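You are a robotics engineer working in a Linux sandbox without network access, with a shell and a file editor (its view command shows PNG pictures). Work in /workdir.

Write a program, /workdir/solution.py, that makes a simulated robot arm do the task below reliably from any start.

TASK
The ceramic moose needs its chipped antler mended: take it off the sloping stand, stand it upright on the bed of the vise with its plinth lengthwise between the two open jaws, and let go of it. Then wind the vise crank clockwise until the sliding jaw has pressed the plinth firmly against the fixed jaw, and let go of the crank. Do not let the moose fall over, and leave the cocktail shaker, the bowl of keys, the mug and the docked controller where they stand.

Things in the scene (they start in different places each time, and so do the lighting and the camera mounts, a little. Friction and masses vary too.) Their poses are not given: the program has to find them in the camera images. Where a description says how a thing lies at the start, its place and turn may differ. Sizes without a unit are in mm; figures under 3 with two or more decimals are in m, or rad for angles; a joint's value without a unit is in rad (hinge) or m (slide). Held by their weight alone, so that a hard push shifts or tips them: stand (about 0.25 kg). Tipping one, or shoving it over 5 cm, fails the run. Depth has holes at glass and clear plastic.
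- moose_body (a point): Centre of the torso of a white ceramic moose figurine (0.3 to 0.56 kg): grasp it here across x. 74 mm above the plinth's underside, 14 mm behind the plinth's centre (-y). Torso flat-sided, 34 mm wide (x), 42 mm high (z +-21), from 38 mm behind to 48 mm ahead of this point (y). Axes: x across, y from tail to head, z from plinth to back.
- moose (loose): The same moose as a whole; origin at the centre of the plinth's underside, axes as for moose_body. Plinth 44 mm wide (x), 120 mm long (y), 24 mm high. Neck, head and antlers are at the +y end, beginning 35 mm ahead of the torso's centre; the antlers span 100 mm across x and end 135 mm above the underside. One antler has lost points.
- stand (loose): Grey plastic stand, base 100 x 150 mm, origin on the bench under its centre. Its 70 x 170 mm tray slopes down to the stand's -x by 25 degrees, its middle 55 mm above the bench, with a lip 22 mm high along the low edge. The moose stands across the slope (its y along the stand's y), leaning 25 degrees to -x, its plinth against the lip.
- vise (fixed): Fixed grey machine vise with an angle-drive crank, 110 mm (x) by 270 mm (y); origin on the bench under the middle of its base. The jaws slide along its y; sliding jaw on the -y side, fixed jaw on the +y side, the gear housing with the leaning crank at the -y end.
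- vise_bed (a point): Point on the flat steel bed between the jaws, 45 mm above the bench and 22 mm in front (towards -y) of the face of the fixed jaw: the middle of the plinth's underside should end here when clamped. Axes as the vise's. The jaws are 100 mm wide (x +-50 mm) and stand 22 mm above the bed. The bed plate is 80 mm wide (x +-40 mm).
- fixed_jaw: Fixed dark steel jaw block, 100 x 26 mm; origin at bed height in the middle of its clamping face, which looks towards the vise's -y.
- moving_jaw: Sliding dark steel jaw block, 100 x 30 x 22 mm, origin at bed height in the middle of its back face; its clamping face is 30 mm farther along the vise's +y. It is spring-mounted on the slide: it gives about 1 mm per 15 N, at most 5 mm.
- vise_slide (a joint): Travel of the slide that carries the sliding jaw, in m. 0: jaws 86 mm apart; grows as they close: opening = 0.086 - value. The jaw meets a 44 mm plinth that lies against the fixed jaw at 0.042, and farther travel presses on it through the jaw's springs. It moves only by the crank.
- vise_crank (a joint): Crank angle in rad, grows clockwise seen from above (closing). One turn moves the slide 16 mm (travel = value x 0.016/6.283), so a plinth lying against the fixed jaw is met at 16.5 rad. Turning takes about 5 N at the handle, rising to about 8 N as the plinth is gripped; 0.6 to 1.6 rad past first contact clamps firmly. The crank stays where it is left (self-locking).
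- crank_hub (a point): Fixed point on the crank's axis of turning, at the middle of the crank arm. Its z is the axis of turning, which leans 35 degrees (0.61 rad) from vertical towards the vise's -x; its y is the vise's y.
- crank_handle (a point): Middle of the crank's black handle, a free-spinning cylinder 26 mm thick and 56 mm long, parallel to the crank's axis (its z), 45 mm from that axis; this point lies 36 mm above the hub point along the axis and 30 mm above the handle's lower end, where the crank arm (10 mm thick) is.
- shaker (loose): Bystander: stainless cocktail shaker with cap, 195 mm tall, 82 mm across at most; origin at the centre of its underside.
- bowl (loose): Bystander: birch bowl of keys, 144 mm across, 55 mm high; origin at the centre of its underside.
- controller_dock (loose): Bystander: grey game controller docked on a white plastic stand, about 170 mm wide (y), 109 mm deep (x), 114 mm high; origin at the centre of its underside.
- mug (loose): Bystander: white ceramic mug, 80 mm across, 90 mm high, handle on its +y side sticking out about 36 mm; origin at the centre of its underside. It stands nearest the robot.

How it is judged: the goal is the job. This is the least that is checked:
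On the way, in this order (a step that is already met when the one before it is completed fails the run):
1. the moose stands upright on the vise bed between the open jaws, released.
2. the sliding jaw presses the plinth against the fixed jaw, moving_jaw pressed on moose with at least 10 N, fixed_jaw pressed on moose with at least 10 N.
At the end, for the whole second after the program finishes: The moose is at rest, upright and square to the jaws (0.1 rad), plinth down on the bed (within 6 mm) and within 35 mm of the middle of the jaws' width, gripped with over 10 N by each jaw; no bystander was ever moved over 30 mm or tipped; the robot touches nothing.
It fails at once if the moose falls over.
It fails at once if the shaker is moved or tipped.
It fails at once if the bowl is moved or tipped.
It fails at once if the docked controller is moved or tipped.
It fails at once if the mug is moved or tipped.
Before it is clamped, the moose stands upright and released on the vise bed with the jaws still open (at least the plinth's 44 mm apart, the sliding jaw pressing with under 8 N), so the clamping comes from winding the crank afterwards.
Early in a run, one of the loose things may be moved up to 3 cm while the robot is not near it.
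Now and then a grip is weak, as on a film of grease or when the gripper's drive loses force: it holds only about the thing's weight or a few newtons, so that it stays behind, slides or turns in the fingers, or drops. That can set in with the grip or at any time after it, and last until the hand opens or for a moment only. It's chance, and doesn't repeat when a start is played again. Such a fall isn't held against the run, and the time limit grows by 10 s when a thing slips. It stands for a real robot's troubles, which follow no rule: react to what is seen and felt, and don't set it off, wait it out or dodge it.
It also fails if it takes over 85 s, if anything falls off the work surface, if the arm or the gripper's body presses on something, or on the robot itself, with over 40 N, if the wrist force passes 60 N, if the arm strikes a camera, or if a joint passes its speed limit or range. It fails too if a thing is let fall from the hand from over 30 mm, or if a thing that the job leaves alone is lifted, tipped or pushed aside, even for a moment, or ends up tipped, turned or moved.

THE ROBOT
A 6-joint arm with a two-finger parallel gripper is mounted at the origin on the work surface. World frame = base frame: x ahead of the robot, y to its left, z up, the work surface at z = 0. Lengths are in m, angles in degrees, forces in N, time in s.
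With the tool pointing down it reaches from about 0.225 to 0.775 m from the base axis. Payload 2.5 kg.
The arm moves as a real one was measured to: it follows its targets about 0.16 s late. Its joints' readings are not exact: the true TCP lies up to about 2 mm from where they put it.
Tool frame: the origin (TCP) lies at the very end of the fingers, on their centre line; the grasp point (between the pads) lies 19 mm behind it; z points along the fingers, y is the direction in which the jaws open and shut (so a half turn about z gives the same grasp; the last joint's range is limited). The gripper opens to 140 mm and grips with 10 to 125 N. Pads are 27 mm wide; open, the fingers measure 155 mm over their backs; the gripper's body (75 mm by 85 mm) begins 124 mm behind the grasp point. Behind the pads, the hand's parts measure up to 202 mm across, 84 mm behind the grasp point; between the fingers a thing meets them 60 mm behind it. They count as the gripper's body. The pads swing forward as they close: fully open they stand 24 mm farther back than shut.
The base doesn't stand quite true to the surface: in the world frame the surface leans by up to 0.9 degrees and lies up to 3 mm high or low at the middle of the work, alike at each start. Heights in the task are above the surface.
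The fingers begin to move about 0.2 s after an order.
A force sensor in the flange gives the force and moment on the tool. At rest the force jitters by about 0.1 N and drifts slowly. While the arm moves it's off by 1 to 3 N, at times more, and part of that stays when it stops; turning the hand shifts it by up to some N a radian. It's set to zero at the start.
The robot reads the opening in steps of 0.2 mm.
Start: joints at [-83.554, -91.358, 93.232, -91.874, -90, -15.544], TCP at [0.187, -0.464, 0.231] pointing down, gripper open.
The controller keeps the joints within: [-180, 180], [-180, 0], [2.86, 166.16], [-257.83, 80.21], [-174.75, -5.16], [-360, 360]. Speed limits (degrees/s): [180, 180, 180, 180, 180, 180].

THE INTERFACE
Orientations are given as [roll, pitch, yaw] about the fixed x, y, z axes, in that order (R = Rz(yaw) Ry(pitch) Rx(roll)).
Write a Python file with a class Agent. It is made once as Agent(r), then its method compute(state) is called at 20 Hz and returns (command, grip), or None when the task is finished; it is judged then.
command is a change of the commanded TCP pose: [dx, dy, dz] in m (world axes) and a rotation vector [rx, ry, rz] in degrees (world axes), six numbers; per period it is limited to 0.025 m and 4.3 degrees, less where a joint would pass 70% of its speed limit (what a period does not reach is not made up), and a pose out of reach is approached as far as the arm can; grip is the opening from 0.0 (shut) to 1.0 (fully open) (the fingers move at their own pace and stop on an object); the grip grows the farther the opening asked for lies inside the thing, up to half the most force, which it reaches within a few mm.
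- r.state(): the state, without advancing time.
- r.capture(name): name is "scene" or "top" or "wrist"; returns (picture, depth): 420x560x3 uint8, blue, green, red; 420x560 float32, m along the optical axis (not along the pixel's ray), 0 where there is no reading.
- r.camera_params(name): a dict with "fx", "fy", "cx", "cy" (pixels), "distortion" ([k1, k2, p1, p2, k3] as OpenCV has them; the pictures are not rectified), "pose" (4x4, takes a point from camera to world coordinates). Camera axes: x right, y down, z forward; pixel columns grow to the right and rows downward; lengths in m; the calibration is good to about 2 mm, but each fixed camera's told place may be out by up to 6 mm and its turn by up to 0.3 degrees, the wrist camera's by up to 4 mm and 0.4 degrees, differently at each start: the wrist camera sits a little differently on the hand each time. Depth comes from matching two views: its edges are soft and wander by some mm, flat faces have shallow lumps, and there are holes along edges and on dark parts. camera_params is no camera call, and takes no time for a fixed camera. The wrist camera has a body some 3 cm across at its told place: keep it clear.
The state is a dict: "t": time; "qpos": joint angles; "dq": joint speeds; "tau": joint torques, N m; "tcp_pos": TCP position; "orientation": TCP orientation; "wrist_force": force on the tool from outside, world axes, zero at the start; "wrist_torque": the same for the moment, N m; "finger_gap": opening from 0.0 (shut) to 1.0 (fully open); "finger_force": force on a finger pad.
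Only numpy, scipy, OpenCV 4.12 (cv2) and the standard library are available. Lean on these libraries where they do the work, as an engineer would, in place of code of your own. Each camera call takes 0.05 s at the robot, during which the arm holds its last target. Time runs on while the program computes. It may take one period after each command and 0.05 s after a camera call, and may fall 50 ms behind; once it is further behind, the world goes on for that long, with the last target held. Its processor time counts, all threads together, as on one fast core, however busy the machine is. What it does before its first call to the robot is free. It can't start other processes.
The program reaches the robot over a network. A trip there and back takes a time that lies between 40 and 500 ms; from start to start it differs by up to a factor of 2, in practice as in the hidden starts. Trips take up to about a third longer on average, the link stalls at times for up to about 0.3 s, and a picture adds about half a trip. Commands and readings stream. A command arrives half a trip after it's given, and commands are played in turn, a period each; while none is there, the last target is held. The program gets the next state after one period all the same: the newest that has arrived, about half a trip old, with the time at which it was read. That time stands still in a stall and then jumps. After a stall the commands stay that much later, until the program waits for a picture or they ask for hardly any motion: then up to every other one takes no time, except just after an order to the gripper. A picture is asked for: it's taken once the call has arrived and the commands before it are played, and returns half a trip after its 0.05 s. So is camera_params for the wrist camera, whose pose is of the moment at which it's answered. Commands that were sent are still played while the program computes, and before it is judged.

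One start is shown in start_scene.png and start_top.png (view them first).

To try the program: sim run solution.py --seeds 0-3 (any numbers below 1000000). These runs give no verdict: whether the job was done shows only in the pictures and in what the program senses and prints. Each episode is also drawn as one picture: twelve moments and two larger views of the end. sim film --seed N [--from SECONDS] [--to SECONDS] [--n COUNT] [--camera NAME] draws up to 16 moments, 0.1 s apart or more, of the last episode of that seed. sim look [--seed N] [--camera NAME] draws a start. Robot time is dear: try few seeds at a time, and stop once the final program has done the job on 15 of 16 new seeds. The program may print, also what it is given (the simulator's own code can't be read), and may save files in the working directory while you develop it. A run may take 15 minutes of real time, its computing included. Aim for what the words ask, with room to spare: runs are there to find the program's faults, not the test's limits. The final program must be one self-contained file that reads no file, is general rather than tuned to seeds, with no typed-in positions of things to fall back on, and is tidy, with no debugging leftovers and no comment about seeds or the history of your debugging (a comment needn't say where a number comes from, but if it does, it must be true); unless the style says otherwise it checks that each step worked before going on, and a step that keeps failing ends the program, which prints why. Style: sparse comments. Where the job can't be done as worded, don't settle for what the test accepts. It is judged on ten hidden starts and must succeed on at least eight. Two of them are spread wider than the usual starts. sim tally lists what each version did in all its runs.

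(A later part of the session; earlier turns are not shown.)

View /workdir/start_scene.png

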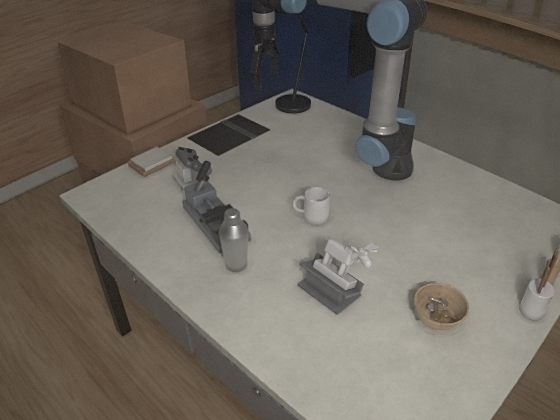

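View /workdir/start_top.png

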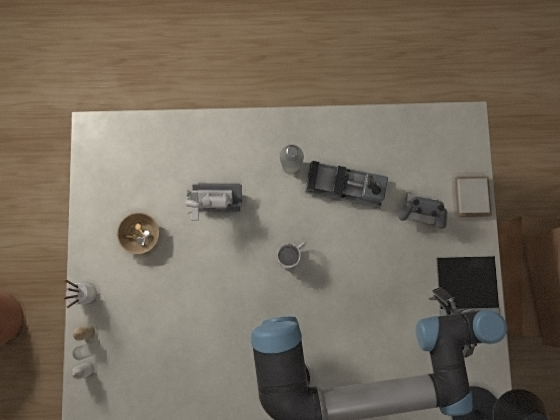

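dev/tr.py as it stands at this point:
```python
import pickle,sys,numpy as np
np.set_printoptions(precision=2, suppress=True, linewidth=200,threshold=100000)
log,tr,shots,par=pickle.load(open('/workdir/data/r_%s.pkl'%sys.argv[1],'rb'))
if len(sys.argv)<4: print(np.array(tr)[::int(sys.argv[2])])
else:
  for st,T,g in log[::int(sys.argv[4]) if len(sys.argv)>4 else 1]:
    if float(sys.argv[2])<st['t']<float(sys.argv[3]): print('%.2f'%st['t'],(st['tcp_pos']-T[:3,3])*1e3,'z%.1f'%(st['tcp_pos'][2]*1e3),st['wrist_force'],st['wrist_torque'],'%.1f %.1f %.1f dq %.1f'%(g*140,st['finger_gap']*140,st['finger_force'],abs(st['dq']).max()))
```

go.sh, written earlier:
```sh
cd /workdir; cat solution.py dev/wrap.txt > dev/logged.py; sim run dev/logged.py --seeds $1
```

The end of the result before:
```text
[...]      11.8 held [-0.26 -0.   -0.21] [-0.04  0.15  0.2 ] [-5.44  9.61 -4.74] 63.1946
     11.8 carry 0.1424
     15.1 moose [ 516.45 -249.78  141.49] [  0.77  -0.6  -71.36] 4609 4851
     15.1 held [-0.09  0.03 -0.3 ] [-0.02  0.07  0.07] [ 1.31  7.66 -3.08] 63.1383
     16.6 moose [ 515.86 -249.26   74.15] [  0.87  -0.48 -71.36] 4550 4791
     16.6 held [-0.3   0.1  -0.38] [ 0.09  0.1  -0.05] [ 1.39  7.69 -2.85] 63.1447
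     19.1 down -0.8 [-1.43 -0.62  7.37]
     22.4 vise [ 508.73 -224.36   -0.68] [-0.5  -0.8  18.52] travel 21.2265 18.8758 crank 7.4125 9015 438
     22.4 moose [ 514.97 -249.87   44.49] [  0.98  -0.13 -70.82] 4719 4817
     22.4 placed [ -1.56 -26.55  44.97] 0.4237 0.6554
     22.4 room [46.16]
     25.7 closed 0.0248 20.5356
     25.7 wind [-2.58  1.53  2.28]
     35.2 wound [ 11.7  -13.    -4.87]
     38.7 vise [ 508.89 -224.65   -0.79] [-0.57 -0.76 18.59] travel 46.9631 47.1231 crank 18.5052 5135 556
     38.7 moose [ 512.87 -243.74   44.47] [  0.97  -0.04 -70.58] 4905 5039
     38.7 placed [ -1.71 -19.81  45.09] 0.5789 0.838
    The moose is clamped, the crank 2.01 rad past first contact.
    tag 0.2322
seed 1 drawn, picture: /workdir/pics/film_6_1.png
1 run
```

```bash
cd /workdir; python3 dev/tr.py 0.2322 3; python3 dev/tr.py 0.2322 34.3 35.4 2
```

```bash
cd /workdir; bash dev/go.sh 2-7
```

```text
[[25.74  7.41  7.41  2.14  0.74  3.01 24.78 20.54  0.    0.    0.    0.  ]
 [25.89  7.44  7.41  2.16  0.87  2.84 24.78 20.54 -0.01  0.01  0.02  0.01]
 [26.04  7.52  7.42  1.47 -0.62  2.55 24.78 20.5  -0.01  0.03  0.04  0.02]
 [26.2   7.64  7.44  0.79 -4.95  0.77 24.78 20.5  -0.02  0.03  0.06  0.02]
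 [26.35  7.8   7.51  0.39 -5.36  0.79 24.78 20.51 -0.02  0.04  0.06  0.02]
 [26.48  8.    7.62  1.78 -5.52  1.49 24.78 20.57 -0.02  0.04  0.07  0.02]
 [26.63  8.21  7.78  3.44 -5.62  3.37 24.78 20.71 -0.02  0.06  0.09  0.03]
 [26.8   8.41  8.    3.6  -5.69  4.43 24.78 20.79 -0.02  0.09  0.11  0.05]
 [26.94  8.61  8.19  3.74 -5.62  3.23 24.78 20.76 -0.02  0.12  0.15  0.06]
 [27.08  8.81  8.3   1.04 -5.38  2.4  24.78 20.68 -0.01  0.13  0.17  0.07]
 [27.25  9.02  8.46  1.96 -5.59  2.42 24.78 20.67 -0.01  0.14  0.18  0.07]
 [27.39  9.22  8.64  2.   -5.85  1.97 24.78 20.66  0.    0.15  0.2   0.08]
 [27.55  9.42  8.85  0.61 -4.82  1.18 24.78 20.61  0.01  0.16  0.21  0.09]
 [27.7   9.62  9.06  0.59 -4.81  1.15 24.78 20.61  0.01  0.16  0.22  0.09]
 [27.83  9.83  9.24  0.24 -5.11  1.26 24.78 20.61  0.01  0.16  0.23  0.09]
 [27.99 10.03  9.45 -0.55 -5.24  1.62 24.78 20.66  0.01  0.16  0.24  0.09]
 [28.15 10.23  9.67 -0.79 -5.54  1.76 24.78 20.68  0.01  0.16  0.25  0.09]
 [28.27 10.43  9.83 -1.23 -3.86  2.48 24.78 20.69 -0.    0.17  0.26  0.08]
 [28.44 10.64 10.06 -1.13 -4.34  2.75 24.78 20.73 -0.01  0.17  0.28  0.08]
 [28.59 10.84 10.26 -0.78 -4.75  2.74 24.78 20.7  -0.01  0.17  0.3   0.08]
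 [28.75 11.04 10.47 -0.07 -4.56  2.27 24.78 20.65 -0.01  0.18  0.32  0.07]
 [28.89 11.24 10.66  1.1  -4.9   1.21 24.78 20.59 -0.01  0.17  0.34  0.07]
 [29.04 11.45 10.86  2.25 -4.9  -0.43 24.78 20.58 -0.01  0.16  0.34  0.08]
 [29.19 11.65 11.07  3.04 -4.25 -1.21 24.78 20.57 -0.01  0.14  0.33  0.09]
 [29.35 11.85 11.28  4.25 -4.39 -1.77 24.78 20.59 -0.01  0.12  0.33  0.1 ]
 [29.5  12.05 11.49  3.71 -4.36 -2.12 24.78 20.62 -0.02  0.09  0.31  0.12]
 [29.64 12.26 11.68  4.01 -4.8  -2.22 24.78 20.64 -0.04  0.07  0.3   0.13]
 [29.78 12.46 11.87  3.75 -4.12 -1.7  24.78 20.65 -0.06  0.05  0.28  0.15]
 [29.95 12.66 12.1   2.89 -4.88 -2.42 24.78 20.65 -0.08  0.03  0.27  0.16]
 [30.1  12.86 12.3   2.89 -4.32 -1.41 24.78 20.65 -0.1   0.02  0.25  0.17]
 [30.24 13.07 12.49  2.08 -4.22 -1.94 24.78 20.64 -0.12  0.02  0.24  0.18]
 [30.39 13.27 12.69  1.5  -4.28 -2.29 24.78 20.59 -0.14  0.02  0.22  0.19]
 [30.55 13.47 12.91  1.2  -5.08 -2.19 24.78 20.57 -0.14  0.02  0.2   0.19]
 [30.69 13.67 13.1   0.98 -5.01 -1.95 24.78 20.57 -0.15  0.02  0.19  0.2 ]
 [30.83 13.88 13.29  0.09 -5.71 -1.84 24.78 20.57 -0.16  0.03  0.17  0.2 ]
 [30.99 14.08 13.5  -0.51 -5.87 -1.53 24.78 20.61 -0.16  0.03  0.16  0.2 ]
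 [31.14 14.28 13.7   0.8  -5.99 -0.84 24.78 20.65 -0.16  0.03  0.15  0.2 ]
 [31.29 14.48 13.9   1.03 -5.3   0.5  24.78 20.71 -0.16  0.04  0.15  0.2 ]
 [31.44 14.69 14.1   2.29 -5.25  2.2  24.78 20.82 -0.16  0.05  0.16  0.21]
 [31.6  14.89 14.31  2.9  -6.04  2.17 24.78 20.9  -0.16  0.07  0.17  0.22]
 [31.75 15.09 14.52  2.36 -5.65  2.41 24.78 20.93 -0.16  0.09  0.19  0.23]
 [31.89 15.29 14.71  2.48 -5.59  1.65 24.78 20.92 -0.15  0.1   0.21  0.24]
 [32.05 15.5  14.93  1.47 -5.49  1.85 24.78 20.9  -0.14  0.11  0.22  0.25]
 [32.2  15.7  15.13  0.16 -5.41  1.2  24.78 20.84 -0.13  0.12  0.23  0.25]
 [32.35 15.9  15.33  0.3  -5.79  1.66 24.78 20.84 -0.13  0.12  0.24  0.25]
 [32.5  16.1  15.54 -0.54 -5.38  1.23 24.78 20.85 -0.13  0.12  0.25  0.25]
 [32.63 16.31 15.72 -1.05 -4.92  1.67 24.78 20.89 -0.14  0.12  0.26  0.25]
 [32.8  16.51 15.94 -1.31 -5.53  2.03 24.78 20.91 -0.15  0.12  0.27  0.25]
 [32.95 16.71 16.15 -1.45 -5.43  3.27 24.78 20.95 -0.16  0.13  0.29  0.24]
 [33.1  16.91 16.35 -2.2  -4.52  2.89 24.78 20.97 -0.17  0.13  0.32  0.23]
 [33.24 17.12 16.54 -1.16 -4.8   3.43 24.78 20.95 -0.18  0.14  0.34  0.23]
 [33.39 17.32 16.74 -1.   -4.48  1.78 24.78 20.93 -0.18  0.15  0.36  0.22]
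 [33.54 17.52 16.94 -0.95 -5.62  1.79 24.78 20.84 -0.19  0.16  0.38  0.22]
 [33.69 17.72 17.14  0.82 -6.56  0.07 24.78 20.76 -0.19  0.16  0.38  0.22]
 [33.84 17.93 17.34  1.6  -6.38 -1.35 24.78 20.67 -0.19  0.15  0.38  0.22]
 [34.   18.13 17.56  4.19 -7.15 -2.51 24.78 20.67 -0.19  0.13  0.37  0.23]
 [34.15 18.32 17.76  3.62 -6.99 -3.56 24.78 20.7  -0.2   0.1   0.35  0.25]
 [34.28 18.49 17.94  3.96 -7.43 -3.46 24.78 20.72 -0.22  0.07  0.32  0.26]
 [34.45 18.61 18.17  2.95 -8.21 -4.14 24.78 20.75 -0.24  0.05  0.29  0.28]
 [34.59 18.7  18.34  2.39 -8.67 -3.94 24.78 20.76 -0.25  0.04  0.26  0.29]]
34.35 [ 16.27 -16.22   8.01] z114.5 [ 5.68 -0.34  1.23] [-2.04 -0.61 -1.41] 24.0 24.8 20.7 dq 10.5
34.45 [ 13.28 -15.91   6.05] z112.0 [5.22 0.15 0.88] [-2.18 -0.46 -1.47] 24.0 24.8 20.8 dq 10.6
34.54 [ 10.65 -14.87   4.48] z110.1 [5.14 0.31 0.83] [-2.27 -0.35 -1.51] 24.0 24.8 20.8 dq 10.1
34.64 [  7.94 -12.74   3.1 ] z108.6 [ 5.   -0.37  0.77] [-2.35 -0.27 -1.53] 24.0 24.8 20.8 dq 8.9
34.74 [ 5.46 -9.72  2.05] z107.5 [ 4.46 -0.63 -0.45] [-2.38 -0.22 -1.57] 24.0 24.8 20.8 dq 7.6
34.85 [ 3.35 -6.53  1.33] z106.8 [ 6.4  -2.44 -1.01] [-2.88 -0.5  -1.99] 24.0 24.8 20.8 dq 5.8
34.94 [ 2.11 -4.38  0.98] z106.4 [ 8.01 -4.58 -1.7 ] [-3.46 -0.74 -2.42] 24.0 24.8 20.9 dq 4.5
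35.05 [ 1.14 -2.58  0.8 ] z106.2 [ 9.02 -6.02 -2.45] [-3.93 -0.97 -2.76] 24.0 24.8 21.0 dq 3.0
35.15 [ 0.68 -1.66  0.68] z106.1 [10.05 -6.52 -2.41] [-4.12 -1.09 -2.94] 24.0 24.8 21.0 dq 1.1
35.24 [ 0.54 -1.37  0.65] z106.1 [ 9.79 -6.53 -2.38] [-4.2  -1.15 -3.  ] 50.0 24.8 21.0 dq 0.3
35.35 [ 0.49 -1.27  0.64] z106.1 [10.26 -6.76 -2.6 ] [-4.22 -1.17 -3.03] 50.0 24.8 21.0 dq 0.2
```

```text
seed 2: ran (43.43 s, 0.92 s of it while the program computed)
  peaks (forces smoothed over 0.04 s; joint_speed as a share of its limit): {'wrist_N': 15.24, 'joint_speed': 0.56}
  printed:
      0.0 survey 0.1 0.0995 [0.53 0.19] -16.0 [ 0.57 -0.2 ] -24.0
      0.0 cal [-3.47  0.64  1.07] 0.9481
      5.0 vise [554.58 289.72  -2.6 ] [ -0.19  -0.7  -16.06] travel 18.9118 15.9795 crank 6.2751 12625 447
      8.1 moose [ 555.48 -193.99   52.47] [  0.62 -25.83 -21.81] 4729 4845
      9.6 moose [ 554.73 -194.54   52.65] [  0.55 -25.82 -22.33] 7345 7957
     12.0 closed 0.0326 63.954
     13.2 moose [ 549.26 -192.51   67.11] [  0.33 -25.71 -22.43] 4743 5101
     13.2 held [-0.06 -0.13  0.02] [-0.29 -0.01 -0.08] [-2.93  2.63 -5.6 ] 63.3637
     13.2 carry 0.1647
     17.5 moose [545.91 262.9  161.63] [   0.62   -0.25 -106.07] 4058 4277
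     17.5 held [ 0.09 -0.16  0.02] [-0.29 -0.04 -0.09] [ 0.06  1.14 -5.52] 63.3478
     19.4 moose [545.41 263.13  71.95] [   0.62   -0.3  -106.19] 4112 4350
     19.4 held [ 0.21 -0.31  0.05] [-0.31 -0.11 -0.21] [ 0.    1.72 -5.  ] 63.3447
     21.4 down 0.8 [-1.26 -0.48  5.28]
     24.7 vise [554.97 288.18  -2.61] [ -0.18  -0.71 -16.34] travel 19.0508 16.065 crank 6.3087 8873 500
     24.7 moose [545.28 263.72  42.69] [   0.95   -0.1  -105.82] 4958 5052
     24.7 placed [ -1.86 -26.34  45.24] 0.2569 0.5159
     24.7 room [28.35 42.64]
     28.8 closed 0.0248 21.6223
     28.8 wind [-2.42 -0.26  2.14]
     38.4 wound [10.66 -1.7  -1.09]
     41.9 vise [554.34 289.09  -2.53] [ -0.16  -0.74 -15.99] travel 46.6513 44.9885 crank 17.6669 9651 548
     41.9 moose [546.92 269.97  42.62] [   0.95    0.02 -105.3 ] 5073 5154
     41.9 placed [ -1.28 -20.55  45.11] 0.2848 0.6881
    The moose is clamped, the crank 1.17 rad past first contact.
    tag 0.2434
seed 3: ran (40.78 s, 0.9 s of it while the program computed)
  peaks (forces smoothed over 0.04 s; joint_speed as a share of its limit): {'wrist_N': 13.07, 'joint_speed': 0.61}
  printed:
      0.0 survey 0.0899 0.084 [ 0.56 -0.28] 8.0 [0.57 0.13] -16.0
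      0.0 cal [-0.28  0.21 -1.67] 0.9415
      3.4 vise [ 553.68 -160.88    0.07] [-0.23 -0.72  3.99] travel 13.9766 14.0731 crank 5.5265 13354 633
      6.4 moose [559.95 132.53  51.66] [  0.02 -25.49 -16.5 ] 4524 5200
      7.9 moose [560.28 132.36  51.58] [  0.04 -25.43 -16.51] 3678 4296
     10.3 closed 0.0326 63.2638
     11.5 moose [554.87 133.48  66.16] [ -0.1  -25.31 -16.47] 3643 4039
     11.5 held [-0.17 -0.35 -0.17] [-0.1   0.05  0.02] [-2.57 -1.46 -4.62] 62.8564
     11.5 carry 0.1153
     14.5 moose [ 554.95 -188.46  115.11] [  0.69  -0.22 -86.05] 4264 4507
     14.5 held [-0.23 -0.23 -0.2 ] [-0.09  0.02 -0.02] [-2.03  0.3  -4.  ] 62.7217
     15.8 moose [ 554.28 -188.71   74.91] [  0.63  -0.26 -85.93] 4265 4525
     15.8 held [ 0.03 -0.39 -0.15] [-0.15 -0.04  0.07] [-1.29 -0.37 -3.72] 62.7361
     18.5 down -0.8 [-2.    0.18 11.15]
     21.8 vise [ 551.46 -160.81    0.02] [-0.23 -0.93  4.69] travel 16.2605 14.0488 crank 5.517 9527 568
     21.8 moose [ 553.55 -187.7    45.14] [  0.97   0.08 -85.97] 5221 5302
     21.8 placed [  0.62 -27.15  45.01] 0.3028 -0.659
     21.8 room [29.33 39.25]
     25.8 closed 0.0248 21.1472
     25.8 wind [-4.18  2.4   2.31]
     35.8 wound [ 4.69 -3.2   4.51]
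     39.2 vise [ 553.35 -160.58    0.22] [-0.2  -0.86  4.14] travel 45.9623 44.9516 crank 17.6525 5203 640
     39.2 moose [ 553.04 -182.03   45.11] [  1.03   0.   -85.48] 5149 5225
     39.2 placed [ -1.19 -21.54  44.84] 0.2729 0.3777
    The moose is clamped, the crank 1.16 rad past first contact.
    tag 0.2575
seed 4: ran (43.35 s, 0.92 s of it while the program computed)
  peaks (forces smoothed over 0.04 s; joint_speed as a share of its limit): {'wrist_N': 12.95, 'joint_speed': 0.55}
  printed:
      0.0 survey 0.157 0.1168 [0.58 0.14] -16.0 [ 0.57 -0.28] -16.0
      0.0 cal [0.52 0.19 3.15] 0.9502
      5.1 vise [618.54 230.23  -0.97] [ -0.08  -0.67 -16.09] travel 20.4112 18.8855 crank 7.4163 12372 474
      8.3 moose [ 574.36 -273.35   53.49] [ -0.42 -25.68 -15.31] 4356 4949
      9.9 moose [ 574.47 -272.82   53.37] [ -0.01 -25.72 -15.84] 3681 4054
     12.4 closed 0.0326 63.9367
     13.6 moose [ 569.01 -271.27   67.62] [ -0.13 -25.55 -15.52] 4538 4907
     13.6 held [-0.18 -0.17 -0.27] [-0.01  0.08  0.31] [ 6.66  3.   -3.04] 63.4505
     13.6 carry 0.1956
     18.2 moose [609.88 203.26 194.11] [   0.62   -0.18 -106.05] 3944 4171
     18.2 held [ 0.09 -0.23 -0.31] [ 0.01 -0.    0.35] [ 3.44 -1.37 -4.97] 63.3311
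     20.3 moose [609.38 203.74  73.61] [   0.53   -0.1  -106.13] 3986 4215
     20.3 held [ 0.04 -0.45 -0.24] [-0.07  0.    0.31] [ 3.37 -1.21 -4.06] 63.3403
     22.7 down 0.4 [-2.79 -0.74 11.01]
     26.1 vise [618.22 229.96  -0.94] [ -0.07  -0.64 -16.  ] travel 20.7607 18.8728 crank 7.4113 8742 491
     26.1 moose [608.46 205.14  44.01] [   0.8     0.04 -105.87] 4819 4918
     26.1 placed [ -2.03 -26.61  44.94] 0.1971 0.1231
     26.1 room [66.63]
     29.6 closed 0.0248 20.4949
     29.6 wind [-3.24 -0.96  2.12]
     38.4 wound [ 5.66 -4.39  1.54]
     41.8 vise [617.42 229.86  -0.88] [ -0.06  -0.66 -15.72] travel 46.6524 44.9176 crank 17.6391 10308 576
     41.8 moose [610.01 210.9   44.1 ] [   0.83    0.29 -105.17] 4839 4940
     41.8 placed [ -1.48 -20.3   44.98] 0.39 0.5433
    The moose is clamped, the crank 1.15 rad past first contact.
    tag 0.2347
seed 5: ran (39.04 s, 0.87 s of it while the program computed)
  peaks (forces smoothed over 0.04 s; joint_speed as a share of its limit): {'wrist_N': 14.69, 'joint_speed': 0.44}
  printed:
      0.0 survey 0.1209 0.195 [ 0.48 -0.15] -8.0 [0.55 0.3 ] -24.0
      0.0 cal [2.15 0.84 2.06] 0.9326
      3.5 vise [499.83 -42.32  -2.42] [-0.12 -0.91 -8.22] travel 23.4234 23.4321 crank 9.2018 12177 406
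      6.7 moose [540.93 292.21  50.48] [  0.02 -25.55 -23.47] 3765 3867
      8.2 moose [541.83 292.1   50.87] [  0.26 -25.58 -22.68] 6452 6642
     10.7 closed 0.0326 63.7278
     11.9 moose [536.93 293.8   65.73] [  0.36 -25.54 -22.74] 5321 5605
     11.9 held [ 0.18 -0.07 -0.06] [ 0.11 -0.   -0.07] [-2.47 -5.07 -3.86] 63.3379
     11.9 carry 0.1489
     15.4 moose [494.62 -69.65 146.4 ] [  0.69  -0.1  -98.28] 4032 4277
     15.4 held [ 0.13 -0.4   0.1 ] [-0.07  0.01 -0.13] [-2.4  -2.28 -2.97] 63.2731
     17.1 moose [494.62 -69.88  72.38] [  0.95  -0.19 -98.23] 3984 4233
     17.1 held [ 0.37 -0.19  0.1 ] [ 0.01 -0.07 -0.13] [-2.27 -2.53 -2.48] 63.2829
     19.6 down 0.0 [-3.36  0.89 15.48]
     23.0 vise [499.54 -44.48  -2.46] [-0.19 -0.95 -8.08] travel 25.9519 23.3979 crank 9.1883 8199 376
     23.0 moose [495.44 -68.87  42.99] [  1.14   0.21 -97.55] 4754 4857
     23.0 placed [  0.12 -24.87  45.37] 0.453 0.5274
     23.0 room [76.12]
     26.6 closed 0.0248 19.9956
     26.6 wind [-3.46  4.55  4.2 ]
     33.9 wound [ 7.14 -1.32  2.22]
     37.5 vise [499.08 -44.06  -2.36] [-0.15 -0.97 -7.97] travel 46.9044 44.9473 crank 17.6508 9636 518
     37.5 moose [496.1  -63.67  42.99] [  1.16   0.08 -97.4 ] 4667 4739
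     37.5 placed [  0.54 -19.95  45.3 ] 0.31 0.5645
    The moose is clamped, the crank 1.16 rad past first contact.
    tag 0.2441
seed 6: ran (41.04 s, 0.92 s of it while the program computed)
  peaks (forces smoothed over 0.04 s; joint_speed as a share of its limit): {'wrist_N': 12.01, 'joint_speed': 0.56}
  printed:
      0.0 survey 0.1556 0.1059 [0.57 0.3 ] -0.0 [ 0.62 -0.11] -8.0
      0.0 cal [-0.83  1.21 -2.54] 0.9265
      5.2 vise [584.3  406.89  -2.38] [-0.14 -0.75 -4.42] travel 24.3845 23.4893 crank 9.2242 12358 380
      8.1 moose [ 620.89 -108.45   52.36] [  0.85 -25.56  -7.49] 4554 5073
      9.5 moose [ 620.45 -109.27   52.85] [  0.07 -25.53  -7.78] 3894 4336
     11.9 closed 0.0326 63.5524
     13.1 moose [ 614.73 -109.02   67.46] [ -0.12 -25.47  -7.75] 3671 4021
     13.1 held [-0.21 -0.59  0.01] [-0.2  -0.02  0.04] [-4.27 -7.63 -5.56] 63.1508
     13.1 carry 0.2359
     18.1 moose [579.39 380.97 227.09] [ -0.44   1.67 -95.37] 4902 5184
     18.1 held [-1.97 -2.82 -5.97] [-1.32  1.81 -0.92] [-4.86 -0.73 -4.2 ] 66.4623
     20.6 moose [579.59 381.07  72.06] [  0.64   0.49 -94.04] 3804 4041
     20.6 held [-3.84 -4.21 -5.99] [-1.37  2.47 -0.56] [-5.17 -0.52 -3.7 ] 66.4689
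     22.4 down 1.6 [-1.49 -0.47  6.05]
     25.5 vise [583.55 404.83  -2.5 ] [-0.16 -0.78 -4.08] travel 26.51 23.3956 crank 9.1874 8720 424
     25.5 moose [580.22 376.51  42.81] [  0.88  -0.41 -92.78] 4775 4936
     25.5 placed [ -0.69 -28.61  45.24] 0.2581 1.3095
     25.5 room [50.84]
     29.1 closed 0.0248 19.4878
     29.1 wind [-3.08 -2.34  1.99]
     36.4 wound [ 6.43 -0.55  2.53]
     39.5 vise [583.99 405.57  -2.45] [-0.15 -0.68 -4.25] travel 46.8332 44.9295 crank 17.6438 10050 517
     39.5 moose [580.68 385.55  42.81] [  0.83  -0.15 -94.04] 4836 5067
     39.5 placed [ -1.28 -20.33  45.23] 0.1546 0.2069
    The moose is clamped, the crank 1.15 rad past first contact.
    tag 0.2709
seed 7: ran (40.36 s, 0.97 s of it while the program computed)
  peaks (forces smoothed over 0.04 s; joint_speed as a share of its limit): {'wrist_N': 13.35, 'joint_speed': 0.61}
  printed:
      0.0 survey 0.2081 0.1125 [ 0.48 -0.23] -8.0 [0.51 0.18] 16.0
      0.0 cal [-0.78 -1.28 -0.65] 0.9557
      2.9 vise [ 497.05 -123.85   -3.58] [ -0.36  -0.63 -10.28] travel 11.0084 10.6787 crank 4.1935 13242 556
      6.0 moose [500.08 176.54  50.23] [ -0.16 -25.7   18.1 ] 4204 4289
      7.5 moose [499.7 176.4  50.7] [ -0.53 -25.82  17.78] 7160 7398
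      9.8 closed 0.0326 63.1344
     10.8 moose [497.58 173.06  65.46] [ -0.69 -27.81  17.81] 4141 4379
     10.8 held [ 2.28 -2.75 -1.12] [-0.16 -2.07  0.02] [-5.6  -2.08 -5.33] 61.6787
     10.8 carry 0.1249
     14.8 moose [ 491.98 -149.39  120.81] [  -0.88    1.47 -100.15] 4106 4340
     14.8 held [ 0.71 -2.43 -1.48] [-1.64 -0.26  0.13] [-2.47  1.48 -3.82] 61.7756
     16.1 moose [ 491.13 -150.15   71.31] [   0.52   -0.06 -100.08] 4172 4402
     16.1 held [ 0.25 -2.44 -1.44] [-1.7   0.03  0.32] [-2.41  1.5  -3.22] 61.7681
     18.0 down 1.4 [-1.27  0.39  6.79]
     21.1 vise [ 496.97 -125.26   -3.58] [ -0.36  -0.68 -10.32] travel 12.7736 10.6399 crank 4.1783 9453 516
     21.1 moose [ 490.88 -149.93   41.95] [   0.93   -0.04 -100.01] 5180 5261
     21.1 placed [ -1.03 -25.64  45.39] 0.4037 0.3013
     21.1 room [64.82]
     24.8 closed 0.0248 20.1763
     24.8 wind [-1.56  1.86  1.8 ]
     35.8 wound [ 7.42 -2.82  0.47]
     38.9 vise [ 496.82 -124.66   -3.34] [ -0.28  -0.82 -10.25] travel 46.204 44.9249 crank 17.642 10064 560
     38.9 moose [ 491.5  -144.89   41.82] [   0.95   -0.46 -100.12] 5150 5237
     38.9 placed [ -0.99 -21.07  45.07] 0.2257 0.1351
    The moose is clamped, the crank 1.15 rad past first contact.
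    tag 0.2315
seed 2 drawn, picture: /workdir/pics/film_12_2.png
seed 3 drawn, picture: /workdir/pics/film_12_3.png
seed 4 drawn, picture: /workdir/pics/film_12_4.png
seed 5 drawn, picture: /workdir/pics/film_12_5.png
seed 6 drawn, picture: /workdir/pics/film_12_6.png
seed 7 drawn, picture: /workdir/pics/film_12_7.png
6 run
```

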